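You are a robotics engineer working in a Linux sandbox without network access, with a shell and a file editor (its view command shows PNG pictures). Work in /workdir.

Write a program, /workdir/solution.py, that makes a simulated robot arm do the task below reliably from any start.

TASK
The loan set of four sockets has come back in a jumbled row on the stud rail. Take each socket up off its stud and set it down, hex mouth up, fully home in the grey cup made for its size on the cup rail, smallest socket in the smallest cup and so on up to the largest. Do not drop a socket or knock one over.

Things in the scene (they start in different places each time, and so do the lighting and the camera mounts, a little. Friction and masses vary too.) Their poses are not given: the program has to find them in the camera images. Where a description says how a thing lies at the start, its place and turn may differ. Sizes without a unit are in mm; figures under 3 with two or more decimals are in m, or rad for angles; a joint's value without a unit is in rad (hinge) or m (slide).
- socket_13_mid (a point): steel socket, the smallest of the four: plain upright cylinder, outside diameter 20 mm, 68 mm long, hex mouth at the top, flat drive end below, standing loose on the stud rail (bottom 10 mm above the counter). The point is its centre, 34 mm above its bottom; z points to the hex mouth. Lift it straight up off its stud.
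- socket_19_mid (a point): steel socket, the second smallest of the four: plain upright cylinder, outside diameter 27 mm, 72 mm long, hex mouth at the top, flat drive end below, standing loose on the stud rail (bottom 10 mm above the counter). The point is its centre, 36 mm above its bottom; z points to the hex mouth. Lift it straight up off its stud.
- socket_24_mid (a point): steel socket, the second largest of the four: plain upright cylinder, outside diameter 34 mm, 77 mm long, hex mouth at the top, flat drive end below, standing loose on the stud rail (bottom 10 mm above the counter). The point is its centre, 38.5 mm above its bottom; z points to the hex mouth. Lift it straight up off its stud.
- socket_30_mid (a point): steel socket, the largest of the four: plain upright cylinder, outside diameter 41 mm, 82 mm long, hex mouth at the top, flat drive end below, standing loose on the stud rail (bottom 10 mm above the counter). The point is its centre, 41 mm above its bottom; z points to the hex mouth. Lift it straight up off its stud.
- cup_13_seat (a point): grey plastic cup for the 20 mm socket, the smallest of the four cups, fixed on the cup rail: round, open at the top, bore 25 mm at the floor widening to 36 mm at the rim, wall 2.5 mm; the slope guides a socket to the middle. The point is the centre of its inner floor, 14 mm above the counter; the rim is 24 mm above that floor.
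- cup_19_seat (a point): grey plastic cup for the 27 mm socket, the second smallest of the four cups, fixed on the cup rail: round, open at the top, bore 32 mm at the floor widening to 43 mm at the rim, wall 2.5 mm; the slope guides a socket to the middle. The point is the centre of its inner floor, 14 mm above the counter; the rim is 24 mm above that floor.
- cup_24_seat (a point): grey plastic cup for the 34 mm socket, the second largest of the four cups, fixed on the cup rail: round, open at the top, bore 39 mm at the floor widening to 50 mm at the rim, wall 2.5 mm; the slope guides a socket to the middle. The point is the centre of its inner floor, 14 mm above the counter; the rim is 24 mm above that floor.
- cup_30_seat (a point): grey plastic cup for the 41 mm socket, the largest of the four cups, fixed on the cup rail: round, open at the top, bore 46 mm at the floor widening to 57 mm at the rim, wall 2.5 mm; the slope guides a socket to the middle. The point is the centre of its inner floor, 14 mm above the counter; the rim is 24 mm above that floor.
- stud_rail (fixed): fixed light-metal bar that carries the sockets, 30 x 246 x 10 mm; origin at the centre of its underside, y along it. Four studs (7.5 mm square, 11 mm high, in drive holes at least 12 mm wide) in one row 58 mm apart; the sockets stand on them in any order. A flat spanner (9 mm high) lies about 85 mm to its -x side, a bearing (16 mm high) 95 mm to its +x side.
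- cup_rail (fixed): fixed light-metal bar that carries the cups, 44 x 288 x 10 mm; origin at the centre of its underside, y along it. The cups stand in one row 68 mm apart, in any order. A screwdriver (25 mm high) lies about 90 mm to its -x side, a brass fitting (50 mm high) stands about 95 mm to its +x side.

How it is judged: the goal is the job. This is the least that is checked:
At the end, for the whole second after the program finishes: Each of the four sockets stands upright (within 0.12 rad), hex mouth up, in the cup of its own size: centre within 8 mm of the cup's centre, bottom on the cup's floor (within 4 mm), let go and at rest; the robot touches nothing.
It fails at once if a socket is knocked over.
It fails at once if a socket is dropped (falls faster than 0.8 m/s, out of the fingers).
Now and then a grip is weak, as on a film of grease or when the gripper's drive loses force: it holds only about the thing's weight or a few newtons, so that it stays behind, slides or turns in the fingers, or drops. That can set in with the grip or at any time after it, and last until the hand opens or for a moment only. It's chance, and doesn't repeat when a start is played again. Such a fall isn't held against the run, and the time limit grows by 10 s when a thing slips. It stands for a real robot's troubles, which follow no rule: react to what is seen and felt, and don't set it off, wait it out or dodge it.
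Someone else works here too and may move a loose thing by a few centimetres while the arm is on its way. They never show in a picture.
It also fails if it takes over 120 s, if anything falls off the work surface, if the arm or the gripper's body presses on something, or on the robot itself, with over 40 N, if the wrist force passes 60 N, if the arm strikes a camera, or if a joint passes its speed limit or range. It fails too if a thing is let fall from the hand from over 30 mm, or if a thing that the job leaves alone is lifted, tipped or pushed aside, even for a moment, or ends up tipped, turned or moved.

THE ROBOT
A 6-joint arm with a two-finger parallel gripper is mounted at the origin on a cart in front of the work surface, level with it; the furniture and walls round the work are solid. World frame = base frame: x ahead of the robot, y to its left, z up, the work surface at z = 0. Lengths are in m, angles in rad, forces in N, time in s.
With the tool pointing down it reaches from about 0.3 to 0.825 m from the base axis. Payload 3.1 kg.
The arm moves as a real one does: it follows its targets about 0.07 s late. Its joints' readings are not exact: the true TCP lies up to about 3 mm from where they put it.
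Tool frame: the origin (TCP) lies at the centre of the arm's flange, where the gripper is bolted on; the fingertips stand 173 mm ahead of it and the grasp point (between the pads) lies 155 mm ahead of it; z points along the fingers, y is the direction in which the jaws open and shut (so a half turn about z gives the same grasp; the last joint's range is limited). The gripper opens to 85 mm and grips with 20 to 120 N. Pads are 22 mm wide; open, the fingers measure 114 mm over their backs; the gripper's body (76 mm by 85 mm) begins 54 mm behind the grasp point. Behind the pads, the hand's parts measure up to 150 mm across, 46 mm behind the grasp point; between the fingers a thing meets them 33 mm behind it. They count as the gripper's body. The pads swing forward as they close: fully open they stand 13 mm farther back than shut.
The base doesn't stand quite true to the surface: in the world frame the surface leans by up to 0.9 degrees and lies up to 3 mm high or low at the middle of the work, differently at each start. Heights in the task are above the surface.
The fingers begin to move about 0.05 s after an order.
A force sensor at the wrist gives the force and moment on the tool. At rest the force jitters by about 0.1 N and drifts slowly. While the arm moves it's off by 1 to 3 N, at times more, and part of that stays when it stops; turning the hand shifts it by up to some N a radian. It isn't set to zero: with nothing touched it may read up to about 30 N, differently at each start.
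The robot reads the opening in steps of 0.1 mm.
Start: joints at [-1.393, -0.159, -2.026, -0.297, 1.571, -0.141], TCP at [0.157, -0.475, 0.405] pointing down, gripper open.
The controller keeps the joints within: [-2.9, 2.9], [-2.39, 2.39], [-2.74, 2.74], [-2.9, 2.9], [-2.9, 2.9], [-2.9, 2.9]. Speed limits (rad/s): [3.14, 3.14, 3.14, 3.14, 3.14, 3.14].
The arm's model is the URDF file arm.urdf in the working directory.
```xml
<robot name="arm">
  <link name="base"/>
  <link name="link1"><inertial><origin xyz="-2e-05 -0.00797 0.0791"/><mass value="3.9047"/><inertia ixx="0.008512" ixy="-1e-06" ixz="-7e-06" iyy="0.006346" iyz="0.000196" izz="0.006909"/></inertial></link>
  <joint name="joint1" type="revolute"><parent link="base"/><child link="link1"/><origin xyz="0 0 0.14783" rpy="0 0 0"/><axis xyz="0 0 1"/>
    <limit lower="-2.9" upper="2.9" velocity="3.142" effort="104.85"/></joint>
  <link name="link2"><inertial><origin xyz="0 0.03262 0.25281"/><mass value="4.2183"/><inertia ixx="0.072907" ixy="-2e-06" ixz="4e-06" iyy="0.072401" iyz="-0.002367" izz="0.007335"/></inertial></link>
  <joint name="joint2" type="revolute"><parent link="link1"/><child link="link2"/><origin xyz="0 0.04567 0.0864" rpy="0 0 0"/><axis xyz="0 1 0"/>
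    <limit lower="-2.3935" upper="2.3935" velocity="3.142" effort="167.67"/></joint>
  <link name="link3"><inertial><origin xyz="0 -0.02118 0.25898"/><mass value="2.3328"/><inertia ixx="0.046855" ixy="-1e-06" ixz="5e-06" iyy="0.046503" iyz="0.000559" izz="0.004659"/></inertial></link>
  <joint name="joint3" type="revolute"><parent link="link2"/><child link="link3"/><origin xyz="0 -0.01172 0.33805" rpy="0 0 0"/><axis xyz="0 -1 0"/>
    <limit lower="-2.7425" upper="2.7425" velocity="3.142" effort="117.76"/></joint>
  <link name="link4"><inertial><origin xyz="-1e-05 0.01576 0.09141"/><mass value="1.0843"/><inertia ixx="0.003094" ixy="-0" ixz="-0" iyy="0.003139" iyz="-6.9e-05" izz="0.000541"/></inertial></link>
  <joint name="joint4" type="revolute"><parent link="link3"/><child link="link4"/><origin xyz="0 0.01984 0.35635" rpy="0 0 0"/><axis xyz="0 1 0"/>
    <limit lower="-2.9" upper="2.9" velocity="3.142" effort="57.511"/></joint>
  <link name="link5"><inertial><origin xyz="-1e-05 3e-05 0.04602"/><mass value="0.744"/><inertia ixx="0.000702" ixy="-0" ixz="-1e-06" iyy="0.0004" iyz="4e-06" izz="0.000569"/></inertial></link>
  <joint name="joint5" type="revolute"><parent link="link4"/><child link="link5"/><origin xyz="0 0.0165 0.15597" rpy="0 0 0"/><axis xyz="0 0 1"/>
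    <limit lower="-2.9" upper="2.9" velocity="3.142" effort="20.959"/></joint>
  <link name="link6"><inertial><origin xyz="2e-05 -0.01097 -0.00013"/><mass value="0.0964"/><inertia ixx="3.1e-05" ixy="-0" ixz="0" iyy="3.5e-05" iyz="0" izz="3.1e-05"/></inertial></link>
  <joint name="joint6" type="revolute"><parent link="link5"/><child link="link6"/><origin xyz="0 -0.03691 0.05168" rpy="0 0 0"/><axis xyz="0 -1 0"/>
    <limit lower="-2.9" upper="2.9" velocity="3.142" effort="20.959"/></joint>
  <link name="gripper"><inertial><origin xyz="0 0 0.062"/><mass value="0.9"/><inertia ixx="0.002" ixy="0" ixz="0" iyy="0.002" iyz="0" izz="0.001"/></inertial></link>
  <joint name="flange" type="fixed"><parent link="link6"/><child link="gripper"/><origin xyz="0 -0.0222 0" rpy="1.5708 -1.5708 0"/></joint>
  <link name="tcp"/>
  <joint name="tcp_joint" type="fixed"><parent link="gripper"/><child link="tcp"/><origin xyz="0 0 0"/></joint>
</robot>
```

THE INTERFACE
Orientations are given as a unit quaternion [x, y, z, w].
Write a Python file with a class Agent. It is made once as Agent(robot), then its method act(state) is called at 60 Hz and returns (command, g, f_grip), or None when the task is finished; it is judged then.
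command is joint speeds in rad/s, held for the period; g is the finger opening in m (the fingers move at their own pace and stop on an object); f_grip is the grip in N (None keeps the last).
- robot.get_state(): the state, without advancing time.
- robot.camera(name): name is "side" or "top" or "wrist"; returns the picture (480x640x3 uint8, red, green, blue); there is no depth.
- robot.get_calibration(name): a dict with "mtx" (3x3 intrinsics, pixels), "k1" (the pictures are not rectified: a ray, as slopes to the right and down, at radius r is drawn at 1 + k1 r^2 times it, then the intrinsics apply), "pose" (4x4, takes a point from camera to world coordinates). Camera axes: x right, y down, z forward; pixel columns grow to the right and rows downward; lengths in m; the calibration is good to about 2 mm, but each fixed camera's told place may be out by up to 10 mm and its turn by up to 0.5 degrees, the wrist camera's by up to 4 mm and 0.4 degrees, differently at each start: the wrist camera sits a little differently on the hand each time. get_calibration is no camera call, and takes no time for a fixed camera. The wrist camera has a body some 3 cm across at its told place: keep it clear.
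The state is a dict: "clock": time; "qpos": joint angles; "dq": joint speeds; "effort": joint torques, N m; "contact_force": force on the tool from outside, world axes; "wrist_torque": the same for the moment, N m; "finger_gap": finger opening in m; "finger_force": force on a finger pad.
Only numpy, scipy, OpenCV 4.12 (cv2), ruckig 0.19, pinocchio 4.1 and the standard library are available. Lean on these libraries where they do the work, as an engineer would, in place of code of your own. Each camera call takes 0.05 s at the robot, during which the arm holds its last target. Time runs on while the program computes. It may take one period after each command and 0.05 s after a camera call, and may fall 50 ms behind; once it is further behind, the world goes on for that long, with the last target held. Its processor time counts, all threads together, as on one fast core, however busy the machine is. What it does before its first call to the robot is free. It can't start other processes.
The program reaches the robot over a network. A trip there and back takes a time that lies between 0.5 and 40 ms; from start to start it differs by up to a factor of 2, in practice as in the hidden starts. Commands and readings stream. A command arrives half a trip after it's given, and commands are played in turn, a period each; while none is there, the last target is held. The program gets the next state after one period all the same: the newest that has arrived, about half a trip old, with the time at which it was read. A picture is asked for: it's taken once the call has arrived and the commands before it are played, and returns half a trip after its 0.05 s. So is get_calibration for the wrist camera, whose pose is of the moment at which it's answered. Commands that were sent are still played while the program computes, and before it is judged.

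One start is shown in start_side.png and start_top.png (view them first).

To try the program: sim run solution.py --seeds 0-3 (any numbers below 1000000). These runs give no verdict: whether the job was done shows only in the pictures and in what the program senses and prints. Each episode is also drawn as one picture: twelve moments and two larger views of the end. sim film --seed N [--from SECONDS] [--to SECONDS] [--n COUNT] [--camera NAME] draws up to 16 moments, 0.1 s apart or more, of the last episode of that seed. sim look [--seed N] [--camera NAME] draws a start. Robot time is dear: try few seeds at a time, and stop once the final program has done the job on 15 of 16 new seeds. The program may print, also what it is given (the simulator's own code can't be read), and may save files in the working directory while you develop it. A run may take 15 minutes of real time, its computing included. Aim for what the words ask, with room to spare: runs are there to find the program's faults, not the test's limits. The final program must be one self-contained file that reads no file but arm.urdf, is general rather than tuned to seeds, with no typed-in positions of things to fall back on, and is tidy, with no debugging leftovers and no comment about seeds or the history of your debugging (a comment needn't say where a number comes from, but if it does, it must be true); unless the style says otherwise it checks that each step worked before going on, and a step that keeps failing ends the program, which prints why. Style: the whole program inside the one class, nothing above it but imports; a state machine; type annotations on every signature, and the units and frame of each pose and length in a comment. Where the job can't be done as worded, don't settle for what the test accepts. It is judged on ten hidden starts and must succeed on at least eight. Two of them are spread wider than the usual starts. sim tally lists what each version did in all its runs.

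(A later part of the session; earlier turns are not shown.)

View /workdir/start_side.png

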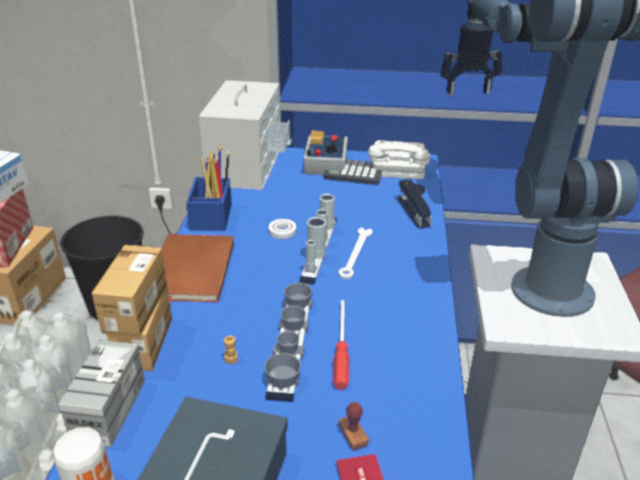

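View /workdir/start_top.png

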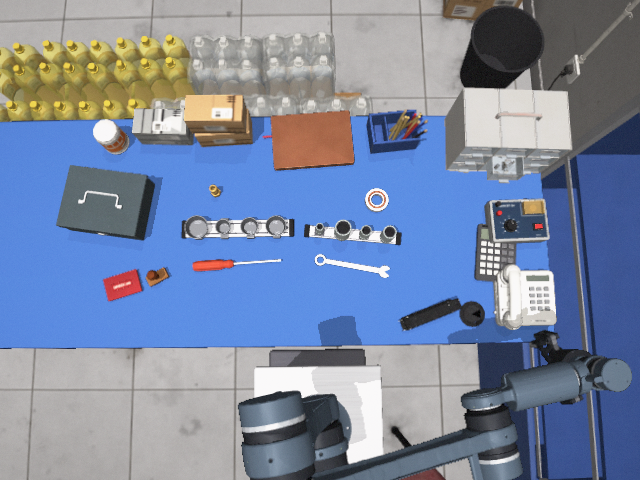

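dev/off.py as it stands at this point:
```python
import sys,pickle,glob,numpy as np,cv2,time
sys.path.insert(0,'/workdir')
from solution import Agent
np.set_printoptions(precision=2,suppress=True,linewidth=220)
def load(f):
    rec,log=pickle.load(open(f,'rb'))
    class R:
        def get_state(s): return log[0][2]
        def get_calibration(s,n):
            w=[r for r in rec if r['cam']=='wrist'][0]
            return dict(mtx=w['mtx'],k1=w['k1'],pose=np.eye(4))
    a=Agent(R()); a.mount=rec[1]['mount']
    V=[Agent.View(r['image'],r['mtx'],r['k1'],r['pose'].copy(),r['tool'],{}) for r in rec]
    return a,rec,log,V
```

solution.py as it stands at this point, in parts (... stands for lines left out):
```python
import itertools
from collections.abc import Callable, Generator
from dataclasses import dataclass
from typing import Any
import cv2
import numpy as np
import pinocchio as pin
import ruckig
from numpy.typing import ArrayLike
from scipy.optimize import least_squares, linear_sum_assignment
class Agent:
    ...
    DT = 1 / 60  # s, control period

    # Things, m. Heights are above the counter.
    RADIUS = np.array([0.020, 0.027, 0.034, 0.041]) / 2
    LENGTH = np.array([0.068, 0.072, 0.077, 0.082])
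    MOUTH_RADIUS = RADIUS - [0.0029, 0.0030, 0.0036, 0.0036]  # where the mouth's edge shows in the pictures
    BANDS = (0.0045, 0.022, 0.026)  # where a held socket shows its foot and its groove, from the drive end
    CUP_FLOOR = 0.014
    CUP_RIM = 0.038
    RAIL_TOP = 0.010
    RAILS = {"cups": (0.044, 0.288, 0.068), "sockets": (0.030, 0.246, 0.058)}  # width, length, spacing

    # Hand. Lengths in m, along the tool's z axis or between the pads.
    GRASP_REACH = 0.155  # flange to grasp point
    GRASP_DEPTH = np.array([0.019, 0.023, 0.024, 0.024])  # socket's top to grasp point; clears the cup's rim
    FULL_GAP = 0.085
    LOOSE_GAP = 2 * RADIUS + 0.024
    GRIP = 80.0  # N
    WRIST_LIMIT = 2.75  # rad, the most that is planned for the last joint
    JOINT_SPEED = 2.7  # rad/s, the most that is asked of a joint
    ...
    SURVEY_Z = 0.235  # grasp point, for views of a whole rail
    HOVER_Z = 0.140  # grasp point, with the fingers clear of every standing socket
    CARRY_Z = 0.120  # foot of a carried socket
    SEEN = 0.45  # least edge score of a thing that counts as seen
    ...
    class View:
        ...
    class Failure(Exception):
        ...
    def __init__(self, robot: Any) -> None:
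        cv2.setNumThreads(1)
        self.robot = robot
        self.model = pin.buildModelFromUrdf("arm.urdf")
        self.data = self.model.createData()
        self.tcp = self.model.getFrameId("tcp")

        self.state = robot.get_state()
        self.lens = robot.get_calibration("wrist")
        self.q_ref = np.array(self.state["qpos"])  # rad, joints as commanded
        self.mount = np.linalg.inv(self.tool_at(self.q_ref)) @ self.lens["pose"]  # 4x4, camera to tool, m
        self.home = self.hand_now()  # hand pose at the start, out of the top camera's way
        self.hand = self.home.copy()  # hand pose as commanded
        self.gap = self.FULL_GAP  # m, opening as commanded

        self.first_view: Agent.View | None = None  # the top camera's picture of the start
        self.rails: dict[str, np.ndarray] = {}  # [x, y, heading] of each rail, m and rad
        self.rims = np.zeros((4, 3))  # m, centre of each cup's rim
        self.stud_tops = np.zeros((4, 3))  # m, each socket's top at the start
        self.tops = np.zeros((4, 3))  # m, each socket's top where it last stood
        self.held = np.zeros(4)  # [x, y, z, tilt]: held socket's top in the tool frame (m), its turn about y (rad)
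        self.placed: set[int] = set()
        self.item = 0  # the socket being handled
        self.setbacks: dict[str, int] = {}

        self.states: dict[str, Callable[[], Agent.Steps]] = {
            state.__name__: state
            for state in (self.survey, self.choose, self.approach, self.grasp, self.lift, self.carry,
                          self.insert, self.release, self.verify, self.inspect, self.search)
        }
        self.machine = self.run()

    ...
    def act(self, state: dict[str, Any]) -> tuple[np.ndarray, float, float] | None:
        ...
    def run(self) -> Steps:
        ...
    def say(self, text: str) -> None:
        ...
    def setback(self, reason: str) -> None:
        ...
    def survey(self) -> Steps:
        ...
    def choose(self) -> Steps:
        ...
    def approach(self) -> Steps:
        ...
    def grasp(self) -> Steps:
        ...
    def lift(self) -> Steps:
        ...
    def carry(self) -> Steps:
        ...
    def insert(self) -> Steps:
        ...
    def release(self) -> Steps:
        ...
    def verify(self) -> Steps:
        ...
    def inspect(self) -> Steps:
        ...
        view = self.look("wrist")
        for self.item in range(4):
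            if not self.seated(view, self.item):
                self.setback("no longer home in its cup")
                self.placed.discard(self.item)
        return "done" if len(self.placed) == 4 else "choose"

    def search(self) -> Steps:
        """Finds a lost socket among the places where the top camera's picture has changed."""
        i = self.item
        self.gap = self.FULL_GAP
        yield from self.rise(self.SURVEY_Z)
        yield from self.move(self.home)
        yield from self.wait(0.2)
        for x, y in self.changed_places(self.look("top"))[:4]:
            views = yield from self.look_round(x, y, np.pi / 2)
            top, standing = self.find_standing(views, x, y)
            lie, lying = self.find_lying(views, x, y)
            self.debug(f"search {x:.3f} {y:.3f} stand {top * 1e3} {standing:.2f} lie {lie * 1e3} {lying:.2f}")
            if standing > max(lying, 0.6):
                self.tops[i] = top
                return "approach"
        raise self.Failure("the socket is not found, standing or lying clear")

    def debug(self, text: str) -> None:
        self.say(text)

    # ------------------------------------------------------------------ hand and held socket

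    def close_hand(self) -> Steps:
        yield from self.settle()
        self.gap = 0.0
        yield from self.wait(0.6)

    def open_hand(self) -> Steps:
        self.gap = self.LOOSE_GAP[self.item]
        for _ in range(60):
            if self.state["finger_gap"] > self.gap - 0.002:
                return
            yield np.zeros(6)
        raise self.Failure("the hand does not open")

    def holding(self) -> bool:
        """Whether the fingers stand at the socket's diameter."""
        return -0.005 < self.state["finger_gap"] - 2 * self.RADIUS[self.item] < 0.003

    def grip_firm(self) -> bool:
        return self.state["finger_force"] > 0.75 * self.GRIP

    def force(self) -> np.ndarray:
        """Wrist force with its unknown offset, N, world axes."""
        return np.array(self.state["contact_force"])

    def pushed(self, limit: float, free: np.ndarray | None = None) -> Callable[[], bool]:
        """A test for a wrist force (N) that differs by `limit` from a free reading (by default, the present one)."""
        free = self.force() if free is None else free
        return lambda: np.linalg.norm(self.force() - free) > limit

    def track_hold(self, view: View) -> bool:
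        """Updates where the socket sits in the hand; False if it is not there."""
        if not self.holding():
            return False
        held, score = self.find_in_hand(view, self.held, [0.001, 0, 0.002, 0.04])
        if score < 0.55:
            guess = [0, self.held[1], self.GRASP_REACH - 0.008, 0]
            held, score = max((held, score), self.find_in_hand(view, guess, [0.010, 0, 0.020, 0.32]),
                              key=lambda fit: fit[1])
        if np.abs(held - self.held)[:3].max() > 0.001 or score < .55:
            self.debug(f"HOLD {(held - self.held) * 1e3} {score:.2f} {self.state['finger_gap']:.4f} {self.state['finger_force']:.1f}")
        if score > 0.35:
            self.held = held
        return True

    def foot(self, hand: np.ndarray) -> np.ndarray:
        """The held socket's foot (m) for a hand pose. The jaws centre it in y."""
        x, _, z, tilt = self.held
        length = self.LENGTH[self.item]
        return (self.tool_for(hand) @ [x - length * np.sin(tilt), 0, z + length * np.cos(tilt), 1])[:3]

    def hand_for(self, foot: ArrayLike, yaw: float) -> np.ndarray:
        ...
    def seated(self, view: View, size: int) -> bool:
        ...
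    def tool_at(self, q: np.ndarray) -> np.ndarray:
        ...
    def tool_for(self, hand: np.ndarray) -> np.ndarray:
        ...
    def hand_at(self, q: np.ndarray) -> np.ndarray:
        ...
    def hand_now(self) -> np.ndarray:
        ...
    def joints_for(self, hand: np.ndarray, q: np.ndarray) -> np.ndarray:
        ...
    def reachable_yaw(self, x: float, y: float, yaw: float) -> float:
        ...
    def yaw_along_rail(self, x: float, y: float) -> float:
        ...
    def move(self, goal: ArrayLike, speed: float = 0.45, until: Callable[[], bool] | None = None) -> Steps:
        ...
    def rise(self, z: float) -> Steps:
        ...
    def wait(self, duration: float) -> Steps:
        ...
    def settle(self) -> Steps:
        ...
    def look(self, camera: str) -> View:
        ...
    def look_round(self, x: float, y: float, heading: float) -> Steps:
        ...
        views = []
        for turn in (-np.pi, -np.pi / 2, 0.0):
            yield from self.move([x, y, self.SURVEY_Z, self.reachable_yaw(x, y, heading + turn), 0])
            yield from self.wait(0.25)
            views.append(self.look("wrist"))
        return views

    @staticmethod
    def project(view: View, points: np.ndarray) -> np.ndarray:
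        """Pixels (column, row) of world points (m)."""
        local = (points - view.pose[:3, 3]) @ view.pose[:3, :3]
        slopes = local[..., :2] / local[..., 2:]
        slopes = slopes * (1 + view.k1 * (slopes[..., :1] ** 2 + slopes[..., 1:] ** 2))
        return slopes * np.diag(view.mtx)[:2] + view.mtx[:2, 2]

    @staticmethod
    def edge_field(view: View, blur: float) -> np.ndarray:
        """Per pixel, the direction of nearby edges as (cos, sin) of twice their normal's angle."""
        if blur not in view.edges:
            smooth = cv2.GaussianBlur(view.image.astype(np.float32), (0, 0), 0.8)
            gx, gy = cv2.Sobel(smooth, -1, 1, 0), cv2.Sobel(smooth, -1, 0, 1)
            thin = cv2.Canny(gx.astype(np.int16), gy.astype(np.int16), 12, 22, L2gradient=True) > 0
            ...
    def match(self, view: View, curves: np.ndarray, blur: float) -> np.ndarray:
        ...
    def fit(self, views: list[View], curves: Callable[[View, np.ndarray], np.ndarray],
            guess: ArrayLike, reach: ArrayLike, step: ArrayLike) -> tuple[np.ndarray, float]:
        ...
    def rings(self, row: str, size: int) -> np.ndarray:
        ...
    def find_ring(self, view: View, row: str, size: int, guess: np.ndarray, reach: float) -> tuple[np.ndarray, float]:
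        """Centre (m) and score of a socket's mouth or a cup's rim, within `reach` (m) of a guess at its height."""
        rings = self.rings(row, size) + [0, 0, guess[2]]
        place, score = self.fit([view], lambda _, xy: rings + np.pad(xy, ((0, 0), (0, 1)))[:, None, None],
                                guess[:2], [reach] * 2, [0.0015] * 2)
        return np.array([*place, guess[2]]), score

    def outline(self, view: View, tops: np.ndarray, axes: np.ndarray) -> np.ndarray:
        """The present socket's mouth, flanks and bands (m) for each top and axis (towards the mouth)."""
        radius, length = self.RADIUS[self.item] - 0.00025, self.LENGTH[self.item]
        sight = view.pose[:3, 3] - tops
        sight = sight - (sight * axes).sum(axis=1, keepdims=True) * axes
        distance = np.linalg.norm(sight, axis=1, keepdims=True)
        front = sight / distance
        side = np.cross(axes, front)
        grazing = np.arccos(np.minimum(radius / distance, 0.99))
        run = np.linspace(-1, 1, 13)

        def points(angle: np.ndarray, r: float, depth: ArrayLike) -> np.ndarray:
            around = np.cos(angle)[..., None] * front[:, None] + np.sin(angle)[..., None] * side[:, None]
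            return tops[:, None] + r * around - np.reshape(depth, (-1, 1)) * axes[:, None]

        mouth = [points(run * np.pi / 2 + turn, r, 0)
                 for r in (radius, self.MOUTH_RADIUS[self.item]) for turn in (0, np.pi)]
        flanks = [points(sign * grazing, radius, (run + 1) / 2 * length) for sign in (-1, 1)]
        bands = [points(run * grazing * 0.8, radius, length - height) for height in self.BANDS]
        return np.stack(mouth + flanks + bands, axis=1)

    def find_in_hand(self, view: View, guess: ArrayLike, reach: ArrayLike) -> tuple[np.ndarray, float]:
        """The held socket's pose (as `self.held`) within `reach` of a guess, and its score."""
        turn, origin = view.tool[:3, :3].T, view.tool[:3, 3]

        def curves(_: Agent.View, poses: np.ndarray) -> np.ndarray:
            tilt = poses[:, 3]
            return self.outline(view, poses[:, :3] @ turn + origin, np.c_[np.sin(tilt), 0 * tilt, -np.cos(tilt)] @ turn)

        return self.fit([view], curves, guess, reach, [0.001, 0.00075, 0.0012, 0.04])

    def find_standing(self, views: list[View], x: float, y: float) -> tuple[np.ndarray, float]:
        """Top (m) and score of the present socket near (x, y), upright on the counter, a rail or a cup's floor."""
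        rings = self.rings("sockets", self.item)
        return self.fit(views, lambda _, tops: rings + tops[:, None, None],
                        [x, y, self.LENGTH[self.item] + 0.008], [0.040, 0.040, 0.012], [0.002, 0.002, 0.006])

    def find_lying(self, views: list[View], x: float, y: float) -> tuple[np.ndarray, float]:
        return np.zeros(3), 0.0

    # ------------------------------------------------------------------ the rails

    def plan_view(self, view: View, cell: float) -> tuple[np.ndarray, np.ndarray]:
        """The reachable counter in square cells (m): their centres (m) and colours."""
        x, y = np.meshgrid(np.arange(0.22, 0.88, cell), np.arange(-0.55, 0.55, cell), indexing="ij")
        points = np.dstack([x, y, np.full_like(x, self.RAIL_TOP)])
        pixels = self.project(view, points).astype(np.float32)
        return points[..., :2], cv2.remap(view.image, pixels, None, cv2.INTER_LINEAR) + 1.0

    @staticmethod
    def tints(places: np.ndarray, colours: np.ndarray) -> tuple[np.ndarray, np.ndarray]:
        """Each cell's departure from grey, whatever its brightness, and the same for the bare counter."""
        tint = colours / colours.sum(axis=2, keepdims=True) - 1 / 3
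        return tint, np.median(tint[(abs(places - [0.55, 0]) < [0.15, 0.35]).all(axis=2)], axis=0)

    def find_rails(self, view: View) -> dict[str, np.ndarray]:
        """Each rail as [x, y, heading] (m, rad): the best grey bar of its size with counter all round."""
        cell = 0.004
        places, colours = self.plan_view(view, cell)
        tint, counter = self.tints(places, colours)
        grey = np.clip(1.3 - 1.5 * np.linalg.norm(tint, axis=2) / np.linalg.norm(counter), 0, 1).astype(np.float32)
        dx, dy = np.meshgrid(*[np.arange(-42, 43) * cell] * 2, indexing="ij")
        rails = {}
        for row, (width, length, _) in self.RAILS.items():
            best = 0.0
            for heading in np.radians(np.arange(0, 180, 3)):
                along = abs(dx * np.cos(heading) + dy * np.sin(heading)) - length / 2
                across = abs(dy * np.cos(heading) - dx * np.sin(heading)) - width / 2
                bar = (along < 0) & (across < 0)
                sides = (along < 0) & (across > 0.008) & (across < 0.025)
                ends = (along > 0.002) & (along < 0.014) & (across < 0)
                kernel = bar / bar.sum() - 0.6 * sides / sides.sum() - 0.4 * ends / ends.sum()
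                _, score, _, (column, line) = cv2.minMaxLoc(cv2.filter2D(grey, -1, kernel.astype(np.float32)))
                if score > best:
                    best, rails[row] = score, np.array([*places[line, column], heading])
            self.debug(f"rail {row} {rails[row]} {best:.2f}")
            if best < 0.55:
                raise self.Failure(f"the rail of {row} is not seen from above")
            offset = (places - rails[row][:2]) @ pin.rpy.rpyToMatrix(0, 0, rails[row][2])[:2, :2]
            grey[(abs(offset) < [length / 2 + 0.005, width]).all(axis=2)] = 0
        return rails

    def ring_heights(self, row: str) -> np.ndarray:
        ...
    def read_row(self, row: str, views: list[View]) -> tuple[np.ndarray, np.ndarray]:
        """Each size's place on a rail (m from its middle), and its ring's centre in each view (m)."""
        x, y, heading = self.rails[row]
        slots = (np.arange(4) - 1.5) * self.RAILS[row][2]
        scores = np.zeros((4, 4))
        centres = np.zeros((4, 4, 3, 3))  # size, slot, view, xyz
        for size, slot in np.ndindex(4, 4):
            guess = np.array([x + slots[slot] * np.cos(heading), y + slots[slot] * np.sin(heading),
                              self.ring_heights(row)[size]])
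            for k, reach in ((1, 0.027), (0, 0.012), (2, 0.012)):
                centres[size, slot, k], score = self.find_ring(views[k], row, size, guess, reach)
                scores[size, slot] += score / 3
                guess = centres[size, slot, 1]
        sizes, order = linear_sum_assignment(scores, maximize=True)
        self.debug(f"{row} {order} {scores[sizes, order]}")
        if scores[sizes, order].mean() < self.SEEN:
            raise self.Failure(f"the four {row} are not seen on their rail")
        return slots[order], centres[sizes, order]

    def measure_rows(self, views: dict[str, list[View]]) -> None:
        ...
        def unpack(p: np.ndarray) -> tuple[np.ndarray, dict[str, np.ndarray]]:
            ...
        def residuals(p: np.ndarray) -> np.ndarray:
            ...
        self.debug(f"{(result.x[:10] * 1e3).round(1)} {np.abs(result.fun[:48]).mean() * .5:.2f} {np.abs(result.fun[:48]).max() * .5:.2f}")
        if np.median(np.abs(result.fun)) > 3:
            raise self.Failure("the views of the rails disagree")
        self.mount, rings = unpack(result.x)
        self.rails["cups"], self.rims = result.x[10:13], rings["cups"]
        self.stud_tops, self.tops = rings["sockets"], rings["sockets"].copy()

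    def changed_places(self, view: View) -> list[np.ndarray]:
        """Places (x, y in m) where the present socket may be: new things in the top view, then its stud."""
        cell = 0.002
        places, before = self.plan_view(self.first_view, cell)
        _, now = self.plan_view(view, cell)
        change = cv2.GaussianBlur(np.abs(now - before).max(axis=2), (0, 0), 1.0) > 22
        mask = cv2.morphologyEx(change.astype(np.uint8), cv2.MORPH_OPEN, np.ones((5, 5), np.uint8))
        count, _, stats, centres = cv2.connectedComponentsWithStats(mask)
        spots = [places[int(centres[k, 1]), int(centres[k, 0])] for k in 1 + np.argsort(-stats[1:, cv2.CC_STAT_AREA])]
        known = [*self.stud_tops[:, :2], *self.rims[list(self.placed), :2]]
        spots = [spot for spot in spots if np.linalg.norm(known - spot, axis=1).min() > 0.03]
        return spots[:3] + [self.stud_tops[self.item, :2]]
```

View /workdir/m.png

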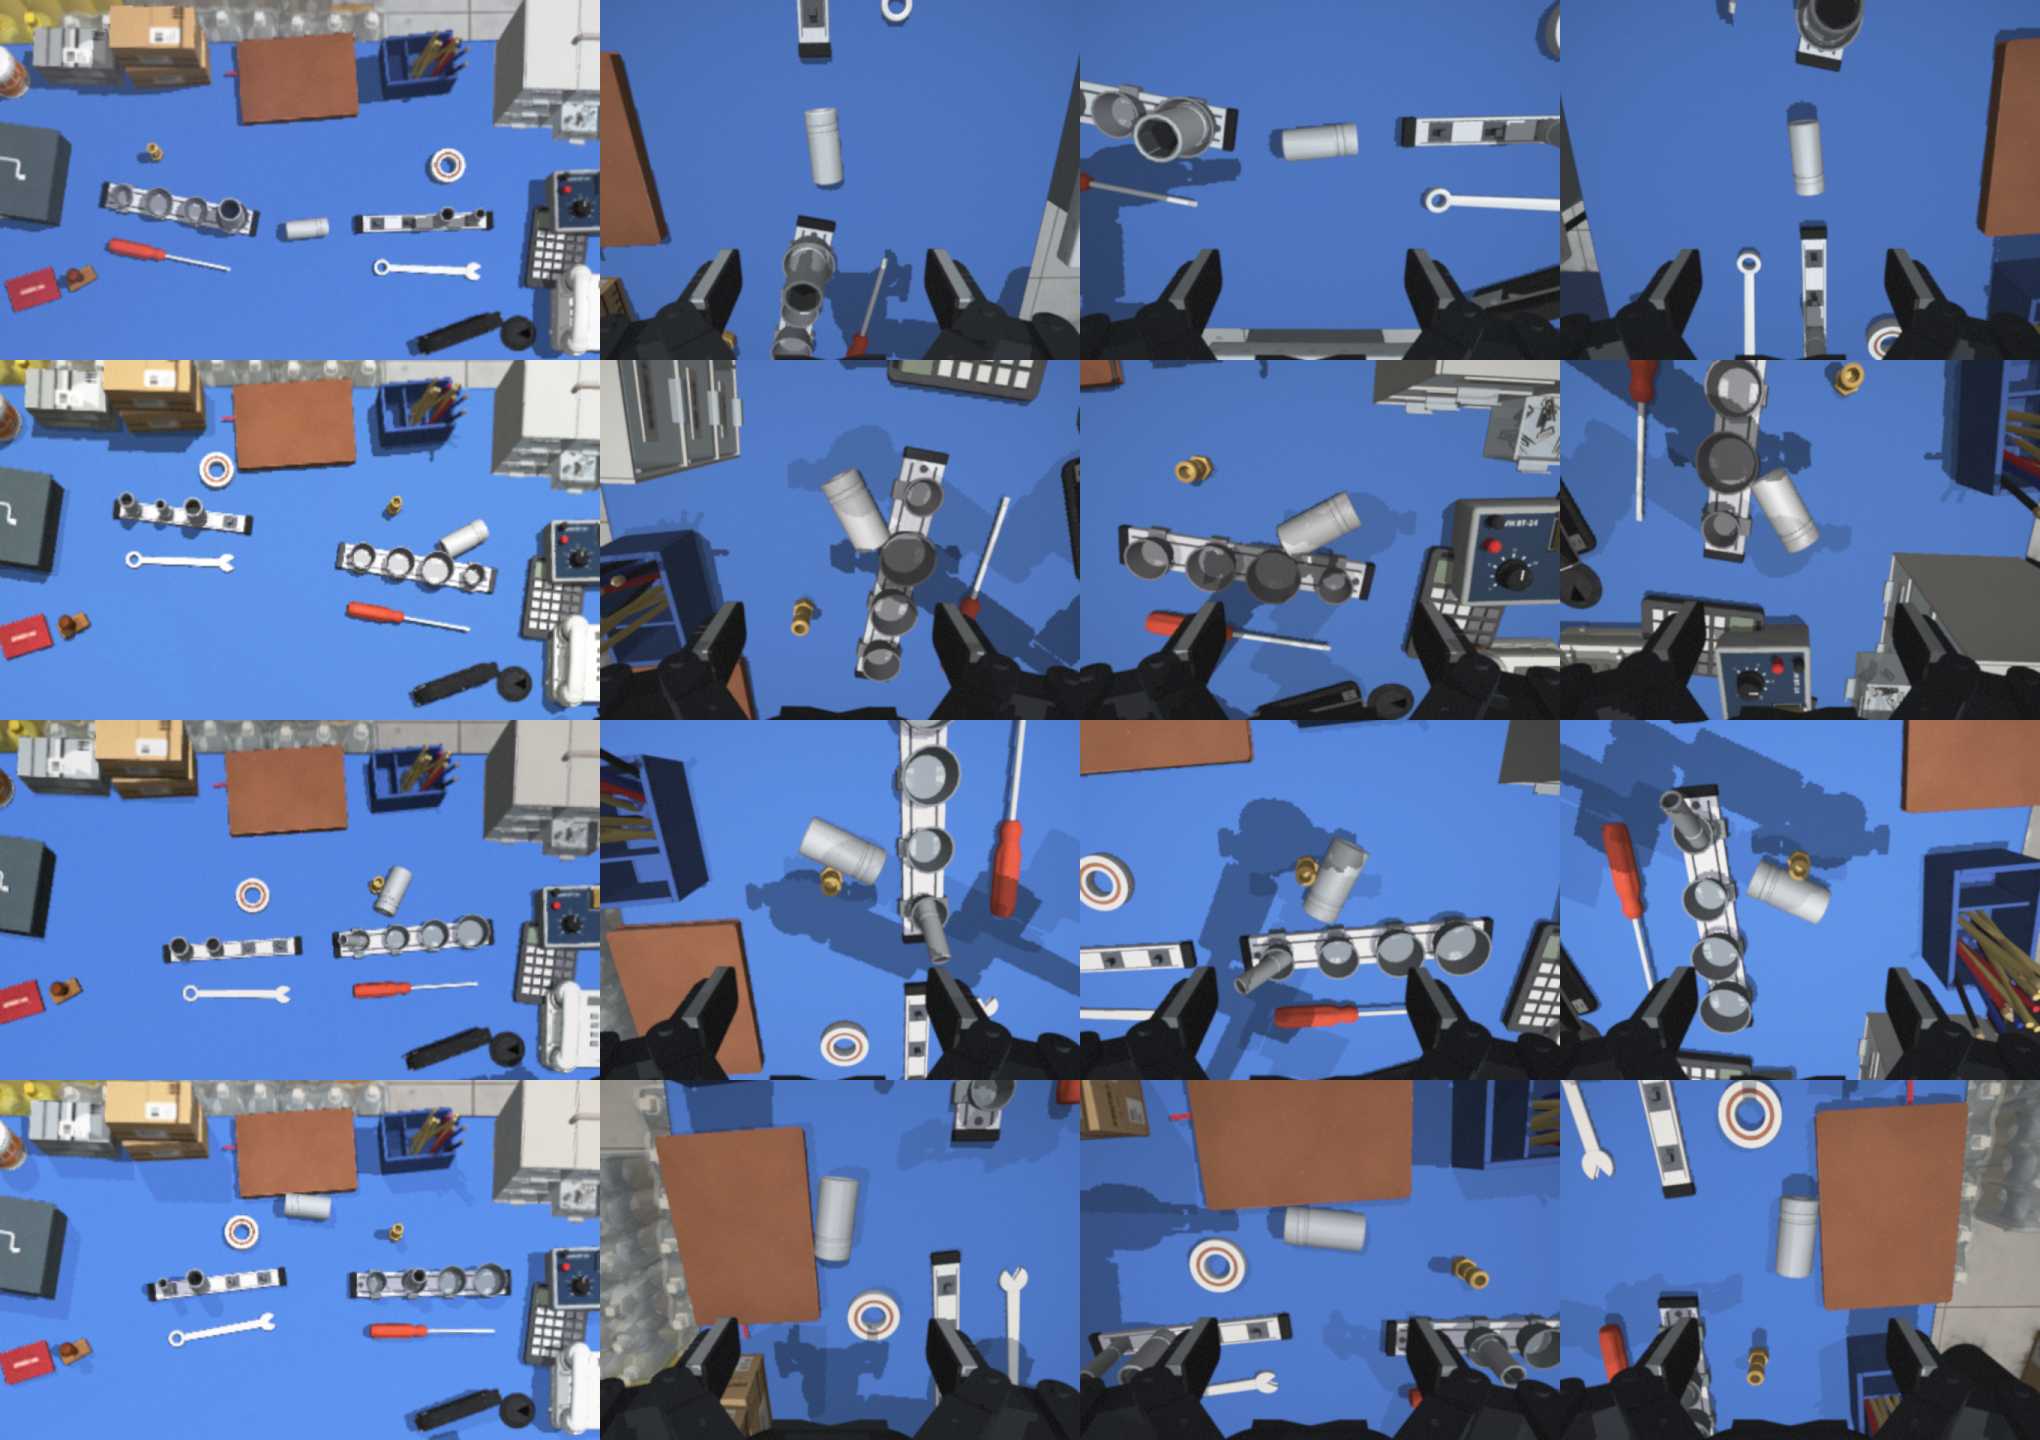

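```bash
cd /workdir; python - <<'E'
s=open('solution.py').read()
a=s.index('    def outline(');b=s.index('    def find_in_hand(')
s=s[:a]+'''    def outline(self, view: View, tops: np.ndarray, axes: np.ndarray, bands: ArrayLike, mouth: bool) -> np.ndarray:
        """Curves (m) of the present socket for each top and axis (towards the mouth): its flanks,
        the near side of bands at given distances (m) from the drive end, and if asked its mouth."""
        radius, length = self.RADIUS[self.item] - 0.00025, self.LENGTH[self.item]
        sight = view.pose[:3, 3] - tops
        sight = sight - (sight * axes).sum(axis=1, keepdims=True) * axes
        distance = np.linalg.norm(sight, axis=1, keepdims=True)
        front = sight / distance
        side = np.cross(axes, front)
        grazing = np.arccos(np.minimum(radius / distance, 0.99))
        run = np.linspace(-1, 1, 13)

        def points(angle: np.ndarray, r: float, depth: ArrayLike) -> np.ndarray:
            around = np.cos(angle)[..., None] * front[:, None] + np.sin(angle)[..., None] * side[:, None]
            return tops[:, None] + r * around - np.reshape(depth, (-1, 1)) * axes[:, None]

        curves = [points(sign * grazing, radius, (run + 1) / 2 * length) for sign in (-1, 1)]
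        curves += [points(run * grazing * 0.8, radius, length - band) for band in bands]
        if mouth:
            curves += [points(run * np.pi / 2 + turn, r, 0)
                       for r in (radius, self.MOUTH_RADIUS[self.item]) for turn in (0, np.pi)]
        return np.stack(curves, axis=1)

'''+s[b:]
s=s.replace('''            tilt = poses[:, 3]
            return self.outline(view, poses[:, :3] @ turn + origin, np.c_[np.sin(tilt), 0 * tilt, -np.cos(tilt)] @ turn)
''','''            axes = np.c_[np.sin(poses[:, 3]), np.zeros(len(poses)), -np.cos(poses[:, 3])]
            return self.outline(view, poses[:, :3] @ turn + origin, axes @ turn, self.HELD_BANDS, True)
''').replace("    BANDS = (","    HELD_BANDS = (")
open('solution.py','w').write(s)
E
cat > dev/o9.py <<'E'
from off import *
R=[]
for f in sys.argv[1:]:
    a,rec,log,V=load(f);k=[i for i,r in enumerate(rec) if r['cam']=='top'][1]
    vs=V[k+1:k+4];a.item=i=rec[k]['item'];L=a.LENGTH[i];x,y=vs[1].tool[:2,3]
    def cur(bands):
        def c(v,p):
            ax=np.c_[np.cos(p[:,3])*np.cos(p[:,4]),np.sin(p[:,3])*np.cos(p[:,4]),np.sin(p[:,4])]
            return a.outline(v,p[:,:3]+ax*L/2,ax,bands,False)
        return c
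    t=time.process_time()
    p,s=a.fit(vs[1:2],cur([0,L]),[x,y,a.RADIUS[i],np.pi/2,0],[.03,.03,0,np.pi/2,0],[.002,.002,1e-6,.1,1e-6])
    p,s2=a.fit(vs,cur([0,L]),p,[.004,.004,.016,0,.2],[.002,.002,.004,.04,.1])
    print(i,p*1e3,s,s2,time.process_time()-t)
    h=np.arange(-3,L*1e3+3,.5)*1e-3
    sc=np.mean([a.match(v,cur(h)(v,p[None])[0,2:,None],.8) for v in vs],0)
    print([(round(h[k]*1e3,1).item(),round((L-h[k])*1e3,1).item(),round(sc[k].item(),2)) for k in range(1,len(h)-1) if sc[k]>.2 and sc[k]>=max(sc[k-1],sc[k+1])])
    row=[]
    for v in vs:
        c=a.project(v,p[:3]).astype(int);im=cv2.resize(v.image[:,:,::-1],None,fx=3,fy=3,interpolation=cv2.INTER_CUBIC)
        for q in a.project(v,cur([0,L])(v,p[None])).reshape(-1,2): cv2.circle(im,tuple((q*3+1).astype(int).tolist()),1,(0,0,255),-1)
        row.append(im[c[1]*3-210:c[1]*3+210,c[0]*3-210:c[0]*3+210])
    R.append(np.vstack(row))
cv2.imwrite('m.png',np.hstack(R))
E
python dev/o9.py data/r{1097,0325,0247,3170}_18804.pk
```

View /workdir/m.png

```text
2 [ 467.55  -10.56   13.5  1678.3    12.5 ] 0.7757040858268738 0.7655529975891113 0.5625282890000001
[(0.0, 77.0, 0.58), (13.0, 64.0, 0.24), (15.0, 62.0, 0.31), (19.5, 57.5, 0.26), (22.0, 55.0, 0.25), (77.0, 0.0, 0.64)]
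3 [ 534.61 -301.04   19.5  2065.8   -12.5 ] 0.9068222045898438 0.8477373719215393 0.6056095180000001
[(0.0, 82.0, 0.77), (12.5, 69.5, 0.35), (15.0, 67.0, 0.38), (19.5, 62.5, 0.37), (82.0, 0.0, 0.54)]
3 [ 559.02 -188.55   22.   2720.8   -37.5 ] 0.8440268635749817 0.8272586464881897 0.578116284
[(0.0, 82.0, 0.68), (57.0, 25.0, 0.22), (62.5, 19.5, 0.23), (67.5, 14.5, 0.31), (69.0, 13.0, 0.23), (82.0, 0.0, 0.84)]
3 [ 644.13  -15.89   16.5  1478.3    12.5 ] 0.7067861557006836 0.7500877976417542 0.5270949380000003
[(0.5, 81.5, 0.65), (57.5, 24.5, 0.28), (82.0, 0.0, 0.7)]
```

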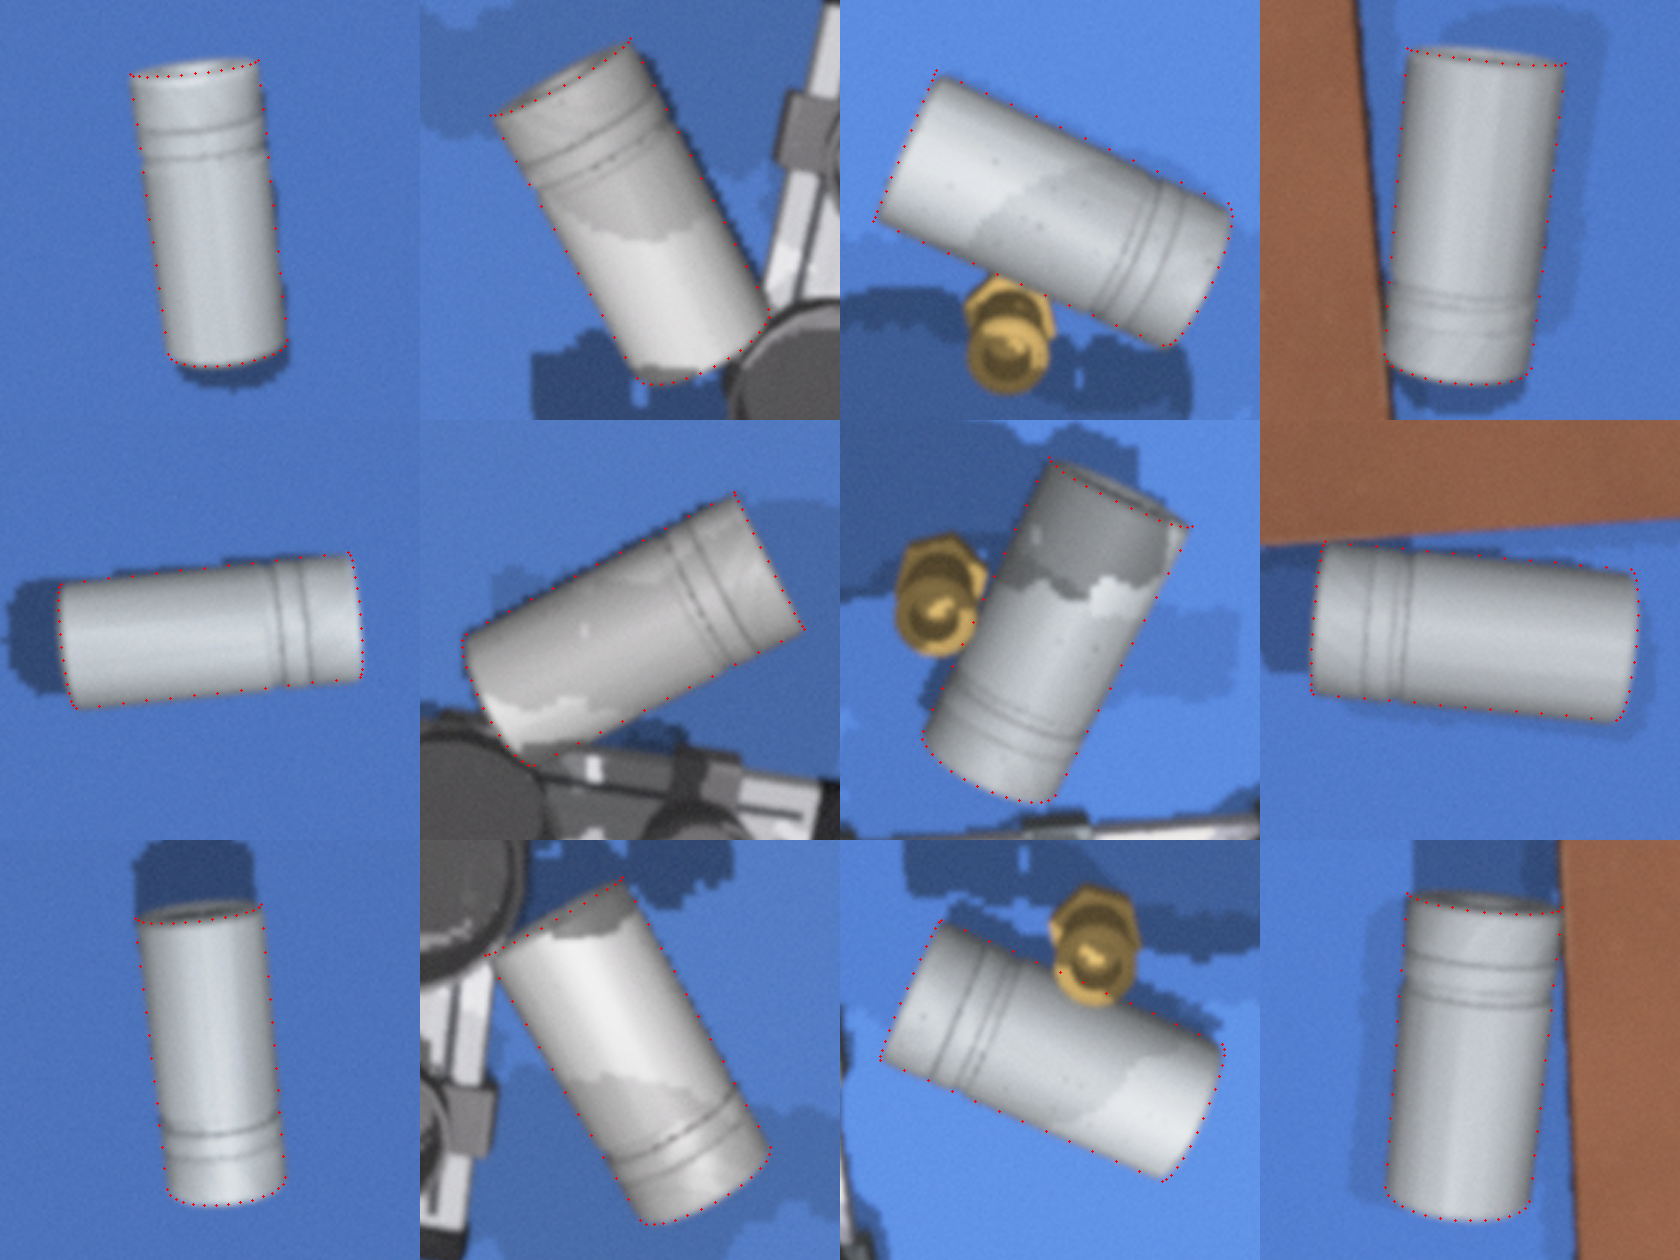

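```bash
cd /workdir; python - <<'E'
s=open('solution.py').read()
def rep(a,b):
    global s
    assert s.count(a)==1,(s.count(a),a); s=s.replace(a,b)
a=s.index('    def search(self)');b=s.index('    def debug(')
s=s[:a]+'''    def search(self) -> Steps:
        """Finds a lost socket among the places where the top camera's picture has changed."""
        self.gap = self.FULL_GAP
        yield from self.rise(self.SURVEY_Z)
        yield from self.move(self.home)
        yield from self.wait(0.2)
        view = self.look("top")
        self.clearing = self.find_clearing(view)
        for x, y in self.changed_places(view):
            self.close_views = yield from self.look_round(x, y, np.pi / 2)
            top, standing = self.find_standing(self.close_views, x, y)
            self.lying, lying = self.find_lying(self.close_views, x, y)
            self.debug(f"search {x:.3f} {y:.3f} stand {top * 1e3} {standing:.2f} lie {self.lying * 1e3} {lying:.2f} clearing {self.clearing}")
            if max(standing, lying) > 0.6:
                self.tops[self.item] = top
                return "approach" if standing > lying else "fetch"
        raise self.Failure("the socket is not found, neither upright nor on its side")

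    def fetch(self) -> Steps:
        """Moves a lying socket to a clear place, and lays it there across the arm's line."""
        heading = self.lying[3]
        x, y = self.free_grip_place(self.close_views)
        azimuth = np.arctan2(y, x)
        yaw = azimuth + (heading - azimuth + np.pi / 2) % np.pi - np.pi / 2
        if not (yield from self.take_lying(x, y, yaw, 0.0)):
            self.setback("no hold on it where it lies")
            return "search"
        low = self.hand[2]
        turn = self.clearing[2] - heading
        yaw = (yaw + turn + np.pi) % (2 * np.pi) - np.pi
        over = self.clearing[:2] + pin.rpy.rpyToMatrix(0, 0, turn)[:2, :2] @ ([x, y] - self.lying[:2])
        yield from self.rise(self.HOVER_Z)
        yield from self.move([*over, self.HOVER_Z, yaw, 0], 0.3, lambda: not self.holding())
        if not self.holding():
            self.setback("lost on the way to a clear place")
            return "search"
        yield from self.set_down(min(low, 0.022), 0.012)
        return "stand_up"

    def stand_up(self) -> Steps:
        """Takes the lying socket at a slant near its mouth, and turns it a quarter turn onto its foot."""
        x, y, _ = self.clearing
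        self.gap = self.FULL_GAP
        yield from self.rise(self.SURVEY_Z)
        self.lying, score = self.find_lying((yield from self.look_round(x, y, np.pi / 2)), x, y)
        self.debug(f"laid {self.lying * 1e3} {score:.2f}")
        if score < 0.6 or np.cos(self.lying[3] - self.clearing[2]) < 0.85:
            self.setback("not lying as it was laid")
            return "search"
        yaw = (self.lying[3] + np.pi) % (2 * np.pi) - np.pi
        foot_reach = self.LENGTH[self.item] - 0.022  # m, from the grasp point to the drive end
        along = np.array([np.cos(yaw), np.sin(yaw)])
        x, y = self.lying[:2] - (foot_reach - self.LENGTH[self.item] / 2) * along
        if not (yield from self.take_lying(x, y, yaw, np.pi / 4)):
            self.setback("no hold on it at a slant")
            return "search"
        counter = self.lying[2] - self.RADIUS[self.item]  # m, its height here
        x, y = self.hand[:2] + (self.hand[2] - self.lying[2]) * along  # puts the socket's foot at the old (x, y)
        self.tops[self.item] = [*self.hand[:2], counter + self.LENGTH[self.item]]
        yield from self.rise(self.HOVER_Z)
        yield from self.move([x, y, self.HOVER_Z, yaw, -np.pi / 4], until=lambda: not self.holding())
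        if not self.holding():
            self.setback("lost while being turned upright")
            return "search"
        yield from self.set_down(counter + foot_reach, 0.010)
        return "approach"

'''+s[b:]
rep('''    def holding(self)''','''    def feel_down(self, z: float, doubt: float) -> Steps:
        """Lowers the hand until it touches, which should be within `doubt` of the height z (both m)."""
        yield from self.wait(0.2)
        free = self.force()
        if not (yield from self.move([*self.hand[:2], z + doubt, *self.hand[3:]], 0.07, self.pushed(8.0, free))):
            yield from self.move([*self.hand[:2], z - doubt, *self.hand[3:]], 0.012, self.pushed(5.0, free))
        yield from self.wait(0.1)
        self.debug(f"felt {(self.hand_now()[2] - z) * 1e3:.1f} {self.force() - free}")

    def set_down(self, z: float, doubt: float) -> Steps:
        """Lowers the held socket onto the counter (z and doubt as in `feel_down`) and lets go."""
        yield from self.feel_down(z, doubt)
        yield from self.open_hand()

    def take_lying(self, x: float, y: float, yaw: float, pitch: float) -> Steps:
        """Grips the lying socket at (x, y), with the fingertips just off the counter. Returns True if it holds."""
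        radius = self.RADIUS[self.item]
        tips = 0.016 * np.cos(pitch) + 0.011 * np.sin(pitch)  # m, how far the open pads reach below the grasp point
        swing = 0.12 * radius * np.cos(pitch)  # m, how much lower they come as they close
        self.gap = 2 * radius + 0.012
        yield from self.move([x, y, self.HOVER_Z, yaw, pitch])
        yield from self.feel_down(self.lying[2] - radius + tips, 0.007)
        yield from self.move([x, y, self.hand_now()[2] + swing + 0.002, yaw, pitch], 0.03)
        yield from self.close_hand()
        self.debug(f"took {self.state['finger_gap']:.4f} {self.state['finger_force']:.1f}")
        if self.holding() and self.grip_firm():
            return True
        yield from self.open_hand()
        return False

    def holding(self)''')
a=s.index('    def find_lying(');b=s.index('    # ------------------------------------------------------------------ the rails')
s=s[:a]+'''    def find_lying(self, views: list[View], x: float, y: float) -> tuple[np.ndarray, float]:
        """The present socket on its side near (x, y) (as `self.lying`), and its score."""
        length = self.LENGTH[self.item]

        def curves(view: Agent.View, poses: np.ndarray, bands: ArrayLike = (0.0, length)) -> np.ndarray:
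            heading, slope = poses[:, 3], poses[:, 4]
            axes = -np.c_[np.cos(heading) * np.cos(slope), np.sin(heading) * np.cos(slope), np.sin(slope)]
            return self.outline(view, poses[:, :3] + axes * length / 2, axes, bands, False)

        pose, _ = self.fit(views[1:2], curves, [x, y, self.RADIUS[self.item], np.pi / 2, 0],
                           [0.034, 0.034, 0, np.pi / 2, 0], [0.002, 0.002, 0.002, 0.1, 0.02])
        pose, score = self.fit(views, curves, pose, [0.004, 0.004, 0.016, 0, 0.3], [0.002, 0.002, 0.004, 0.04, 0.1])
        ways = np.array([pose, pose * [1, 1, 1, 1, -1] + [0, 0, 0, np.pi, 0]])
        grooves = sum(self.match(view, curves(view, ways, self.GROOVES)[:, 2:], 1.1) for view in views)
        self.debug(f"grooves {grooves}")
        return ways[grooves.argmax()], score

    def bare_counter(self, view: View, places: np.ndarray, z: float) -> np.ndarray:
        """Whether each place (x, y) at the height z (all m) shows the counter's colour."""
        points = np.concatenate([places, np.full_like(places[..., :1], z)], axis=-1)
        return self.tint(self.colours(view, points)) @ self.counter_tint > 0.6 * self.counter_tint @ self.counter_tint

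    def free_grip_place(self, views: list[View]) -> np.ndarray:
        """The place (x, y in m) on the lying socket's axis with the most room for a finger on either side."""
        radius, half = self.RADIUS[self.item], self.LENGTH[self.item] / 2
        turn = pin.rpy.rpyToMatrix(0, 0, self.lying[3])[:2, :2]
        shifts = np.linspace(-1, 1, 15) * (half - 0.006)
        finger = [(u, side * (radius + v)) for u in np.linspace(-0.013, 0.013, 9)
                  for v in np.linspace(0.005, 0.020, 6) for side in (-1, 1)]
        places = self.lying[:2] + (np.array(finger) + np.outer(shifts, [1, 0])[:, None]) @ turn.T
        room = np.any([self.bare_counter(view, places, self.lying[2] - radius) for view in views], axis=0)
        return self.lying[:2] + shifts[(room.mean(axis=1) - 1.5 * abs(shifts)).argmax()] * turn[:, 0]

'''+s[b:]
a=s.index('    def plan_view(');b=s.index('        dx, dy = np.meshgrid(')
s=s[:a]+'''    @staticmethod
    def plan(cell: float) -> np.ndarray:
        """Centres (m) of square cells of a size (m) that cover what the arm reaches, at the height of a rail."""
        x, y = np.meshgrid(np.arange(0.22, 0.88, cell), np.arange(-0.55, 0.55, cell), indexing="ij")
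        return np.dstack([x, y, np.full_like(x, Agent.RAIL_TOP)])

    def find_rails(self, view: View) -> dict[str, np.ndarray]:
        """Each rail as [x, y, heading] (m, rad): the best grey bar of its size with counter all round."""
        cell = 0.004
        points = self.plan(cell)
        places, tint = points[..., :2], self.tint(self.colours(view, points))
        self.counter_tint = np.median(tint[(abs(places - [0.55, 0]) < [0.15, 0.35]).all(axis=2)], axis=0)
        grey = np.clip(1.3 - 1.5 * np.linalg.norm(tint, axis=2) / np.linalg.norm(self.counter_tint), 0, 1)
'''+s[b:]
rep("cv2.filter2D(grey, -1, kernel.astype(np.float32))","cv2.filter2D(grey, -1, kernel)")
rep('''    @staticmethod
    def edge_field(''','''    def colours(self, view: View, points: np.ndarray) -> np.ndarray:
        """What a picture shows (RGB) at a two-dimensional array of world points (m)."""
        pixels = self.project(view, points).astype(np.float32)
        return cv2.remap(view.image, pixels, None, cv2.INTER_LINEAR).astype(np.float32)

    @staticmethod
    def tint(colours: np.ndarray) -> np.ndarray:
        """How colours depart from grey, whatever their brightness."""
        return (colours + 1) / (colours + 1).sum(axis=-1, keepdims=True) - 1 / 3

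    @staticmethod
    def edge_field(''')
a=s.index('    def changed_places(')
s=s[:a]+'''    def changed_places(self, view: View) -> list[np.ndarray]:
        """Places (x, y in m) where the present socket may be: what is new in the top view, then its stud."""
        points = self.plan(0.002)
        change = np.abs(self.colours(view, points) - self.colours(self.first_view, points)).max(axis=2)
        mask = (cv2.GaussianBlur(change, (0, 0), 1.0) > 22) & (np.linalg.norm(points, axis=2) < 0.78)
        for size in range(4):  # leave out the sockets that are accounted for
            moved = [self.stud_tops[size]] if size in self.placed or size == self.item else []
            for top in moved + ([self.tops[size]] if size in self.placed else []):
                pixels = self.project(view, np.linspace(top, top * [1, 1, 0], 5))
                distances = np.linalg.norm(self.project(view, points)[:, :, None] - pixels, axis=3).min(axis=2)
                mask &= distances > view.mtx[0, 0] * (self.RADIUS[size] + 0.010) / view.pose[2, 3]
        mask = cv2.morphologyEx(mask.astype(np.uint8), cv2.MORPH_OPEN, np.ones((5, 5), np.uint8))
        _, _, stats, centres = cv2.connectedComponentsWithStats(mask)
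        largest = 1 + np.argsort(-stats[1:, cv2.CC_STAT_AREA])[:3]
        return [points[int(centres[k, 1]), int(centres[k, 0]), :2] for k in largest] + [self.stud_tops[self.item, :2]]

    def find_clearing(self, view: View) -> np.ndarray:
        """The barest place (as `self.clearing`) to stand a socket up, with room for the hand to lean both ways."""
        x, y, side = np.meshgrid(np.arange(0.36, 0.65, 0.01), np.arange(-0.24, 0.25, 0.02), [-1, 1])
        x, y = x.reshape(-1, 1), y.reshape(-1, 1)
        heading = np.arctan2(y, x) + side.reshape(-1, 1) * np.pi / 2
        u, v = (grid.ravel() for grid in np.meshgrid(np.arange(-0.14, 0.16, 0.008), np.arange(-0.064, 0.065, 0.008)))
        places = np.dstack([x + u * np.cos(heading) - v * np.sin(heading),
                            y + u * np.sin(heading) + v * np.cos(heading)])
        weights = 1 + 10 * ((abs(u) < 0.07) & (abs(v) < 0.05))
        room = self.bare_counter(view, places, 0.0) @ weights / weights.sum()
        best = (room - 0.02 * np.hypot(x - 0.5, y).ravel()).argmax()
        return np.r_[x[best], y[best], heading[best]]
'''
rep("    CUP_FLOOR = 0.014\n","    GROOVES = (0.013, 0.015, 0.020, 0.022)  # where a lying socket shows its grooves, from the drive end\n    CUP_FLOOR = 0.014\n")
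rep("        self.placed: set[int] = set()\n","""        self.counter_tint = np.zeros(3)  # see `tint`
        self.lying = np.zeros(5)  # [x, y, z, heading, slope]: a lying socket's middle (m) and way to its foot (rad)
        self.close_views: list[Agent.View] = []  # wrist views of the lying socket
        self.clearing = np.zeros(3)  # [x, y, heading]: where and how to lay it, m and rad
        self.placed: set[int] = set()
""")
rep("self.verify, self.inspect, self.search)","self.verify, self.inspect, self.search, self.fetch, self.stand_up)")
rep("if scores[sizes, order].mean() < self.SEEN:","if scores[sizes, order].mean() < 0.3:")
open('solution.py','w').write(s)
E
cat > dev/o10.py <<'E'
from off import *
for f in sys.argv[1:]:
    a,rec,log,V=load(f);k=[i for i,r in enumerate(rec) if r['cam']=='top'][1]
    a.rails=a.find_rails(V[0]);a.first_view=V[0];a.stud_tops=rec[7]['tops'];a.tops=rec[k]['tops'];a.rims=rec[k]['rims']
    a.item=rec[k]['item'];a.placed={r['item'] for r in rec[:k] if r['nm']=='verify'}
    t=time.process_time();print(np.array(a.changed_places(V[k])),a.find_clearing(V[k]),time.process_time()-t)
    vs=V[k+1:k+4];x,y=vs[1].tool[:2,3];a.lying,s=a.find_lying(vs,x,y);print(a.lying*1e3,s,(a.free_grip_place(vs)-a.lying[:2])*1e3,time.process_time()-t)
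    for j in (4,7):
        vs=V[k+j:k+j+3];x,y=vs[1].tool[:2,3];print('decoy',a.find_lying(vs,x,y))
E
python dev/o10.py data/r{1097,0325,0247,3170}_18804.pk | grep -v rail
```

```text
[[ 0.46 -0.01]
 [ 0.46 -0.09]
 [ 0.46  0.18]
 [ 0.48 -0.2 ]] [ 0.57 -0.04 -1.64] 0.5929566450000001
[  0.0 s] grooves [-0.52  0.85]
[ 467.55  -10.56   13.75 4819.89  -15.  ] 0.7653910517692566 [0. 0.] 1.16107153
[  0.0 s] grooves [-0.2   0.17]
decoy (array([0.49, 0.17, 0.01, 4.34, 0.35]), 0.32028552889823914)
[  0.0 s] grooves [ 0.   -0.01]
decoy (array([ 0.45, -0.17,  0.01,  3.15,  0.14]), 0.3160034716129303)
[[ 0.55 -0.3 ]
 [ 0.61 -0.17]
 [ 0.55  0.16]
 [ 0.57  0.12]] [ 0.43  0.08 -1.39] 0.2829204400000007
[  0.0 s] grooves [-0.64  0.95]
[ 534.61 -301.04   19.25 5217.39   17.5 ] 0.8475892543792725 [0. 0.] 0.8524932960000005
[  0.0 s] grooves [ 0.01 -0.23]
decoy (array([ 0.56, -0.17,  0.02,  3.21,  0.19]), 0.25158730149269104)
[  0.0 s] grooves [-0.32  0.05]
decoy (array([ 0.56,  0.13,  0.01,  4.63, -0.48]), 0.29127776622772217)
[[ 0.57 -0.17]
 [ 0.47 -0.09]
 [ 0.47  0.11]
 [ 0.46  0.08]] [0.6  0.24 1.95] 0.4310275929999996
[  0.0 s] grooves [ 0.66 -0.36]
[ 559.02 -188.55   21.75 2720.8   -37.5 ] 0.8264575004577637 [ 22.82 -10.21] 1.082809500999999
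[  0.0 s] grooves [-0.31 -0.32]
decoy (array([ 0.47, -0.13,  0.03,  1.79, -0.18]), 0.22803477942943573)
[  0.0 s] grooves [-0.15  0.19]
decoy (array([ 0.42,  0.11,  0.  ,  6.28, -0.15]), 0.4476134777069092)
[[ 0.64 -0.01]
 [ 0.51  0.16]
 [ 0.52 -0.16]
 [ 0.51  0.12]] [ 0.36  0.06 -1.41] 0.3652645139999997
[  0.0 s] grooves [ 0.28 -0.4 ]
[ 644.13  -15.89   16.75 1475.8    12.5 ] 0.7482835650444031 [ -3.32 -34.84] 0.9230145679999993
[  0.0 s] grooves [ 0.21 -0.74]
decoy (array([ 0.51, -0.15,  0.  ,  1.61, -0.22]), 0.38414326310157776)
[  0.0 s] grooves [-0.08  0.17]
decoy (array([0.48, 0.15, 0.01, 3.23, 0.05]), 0.26999354362487793)
```

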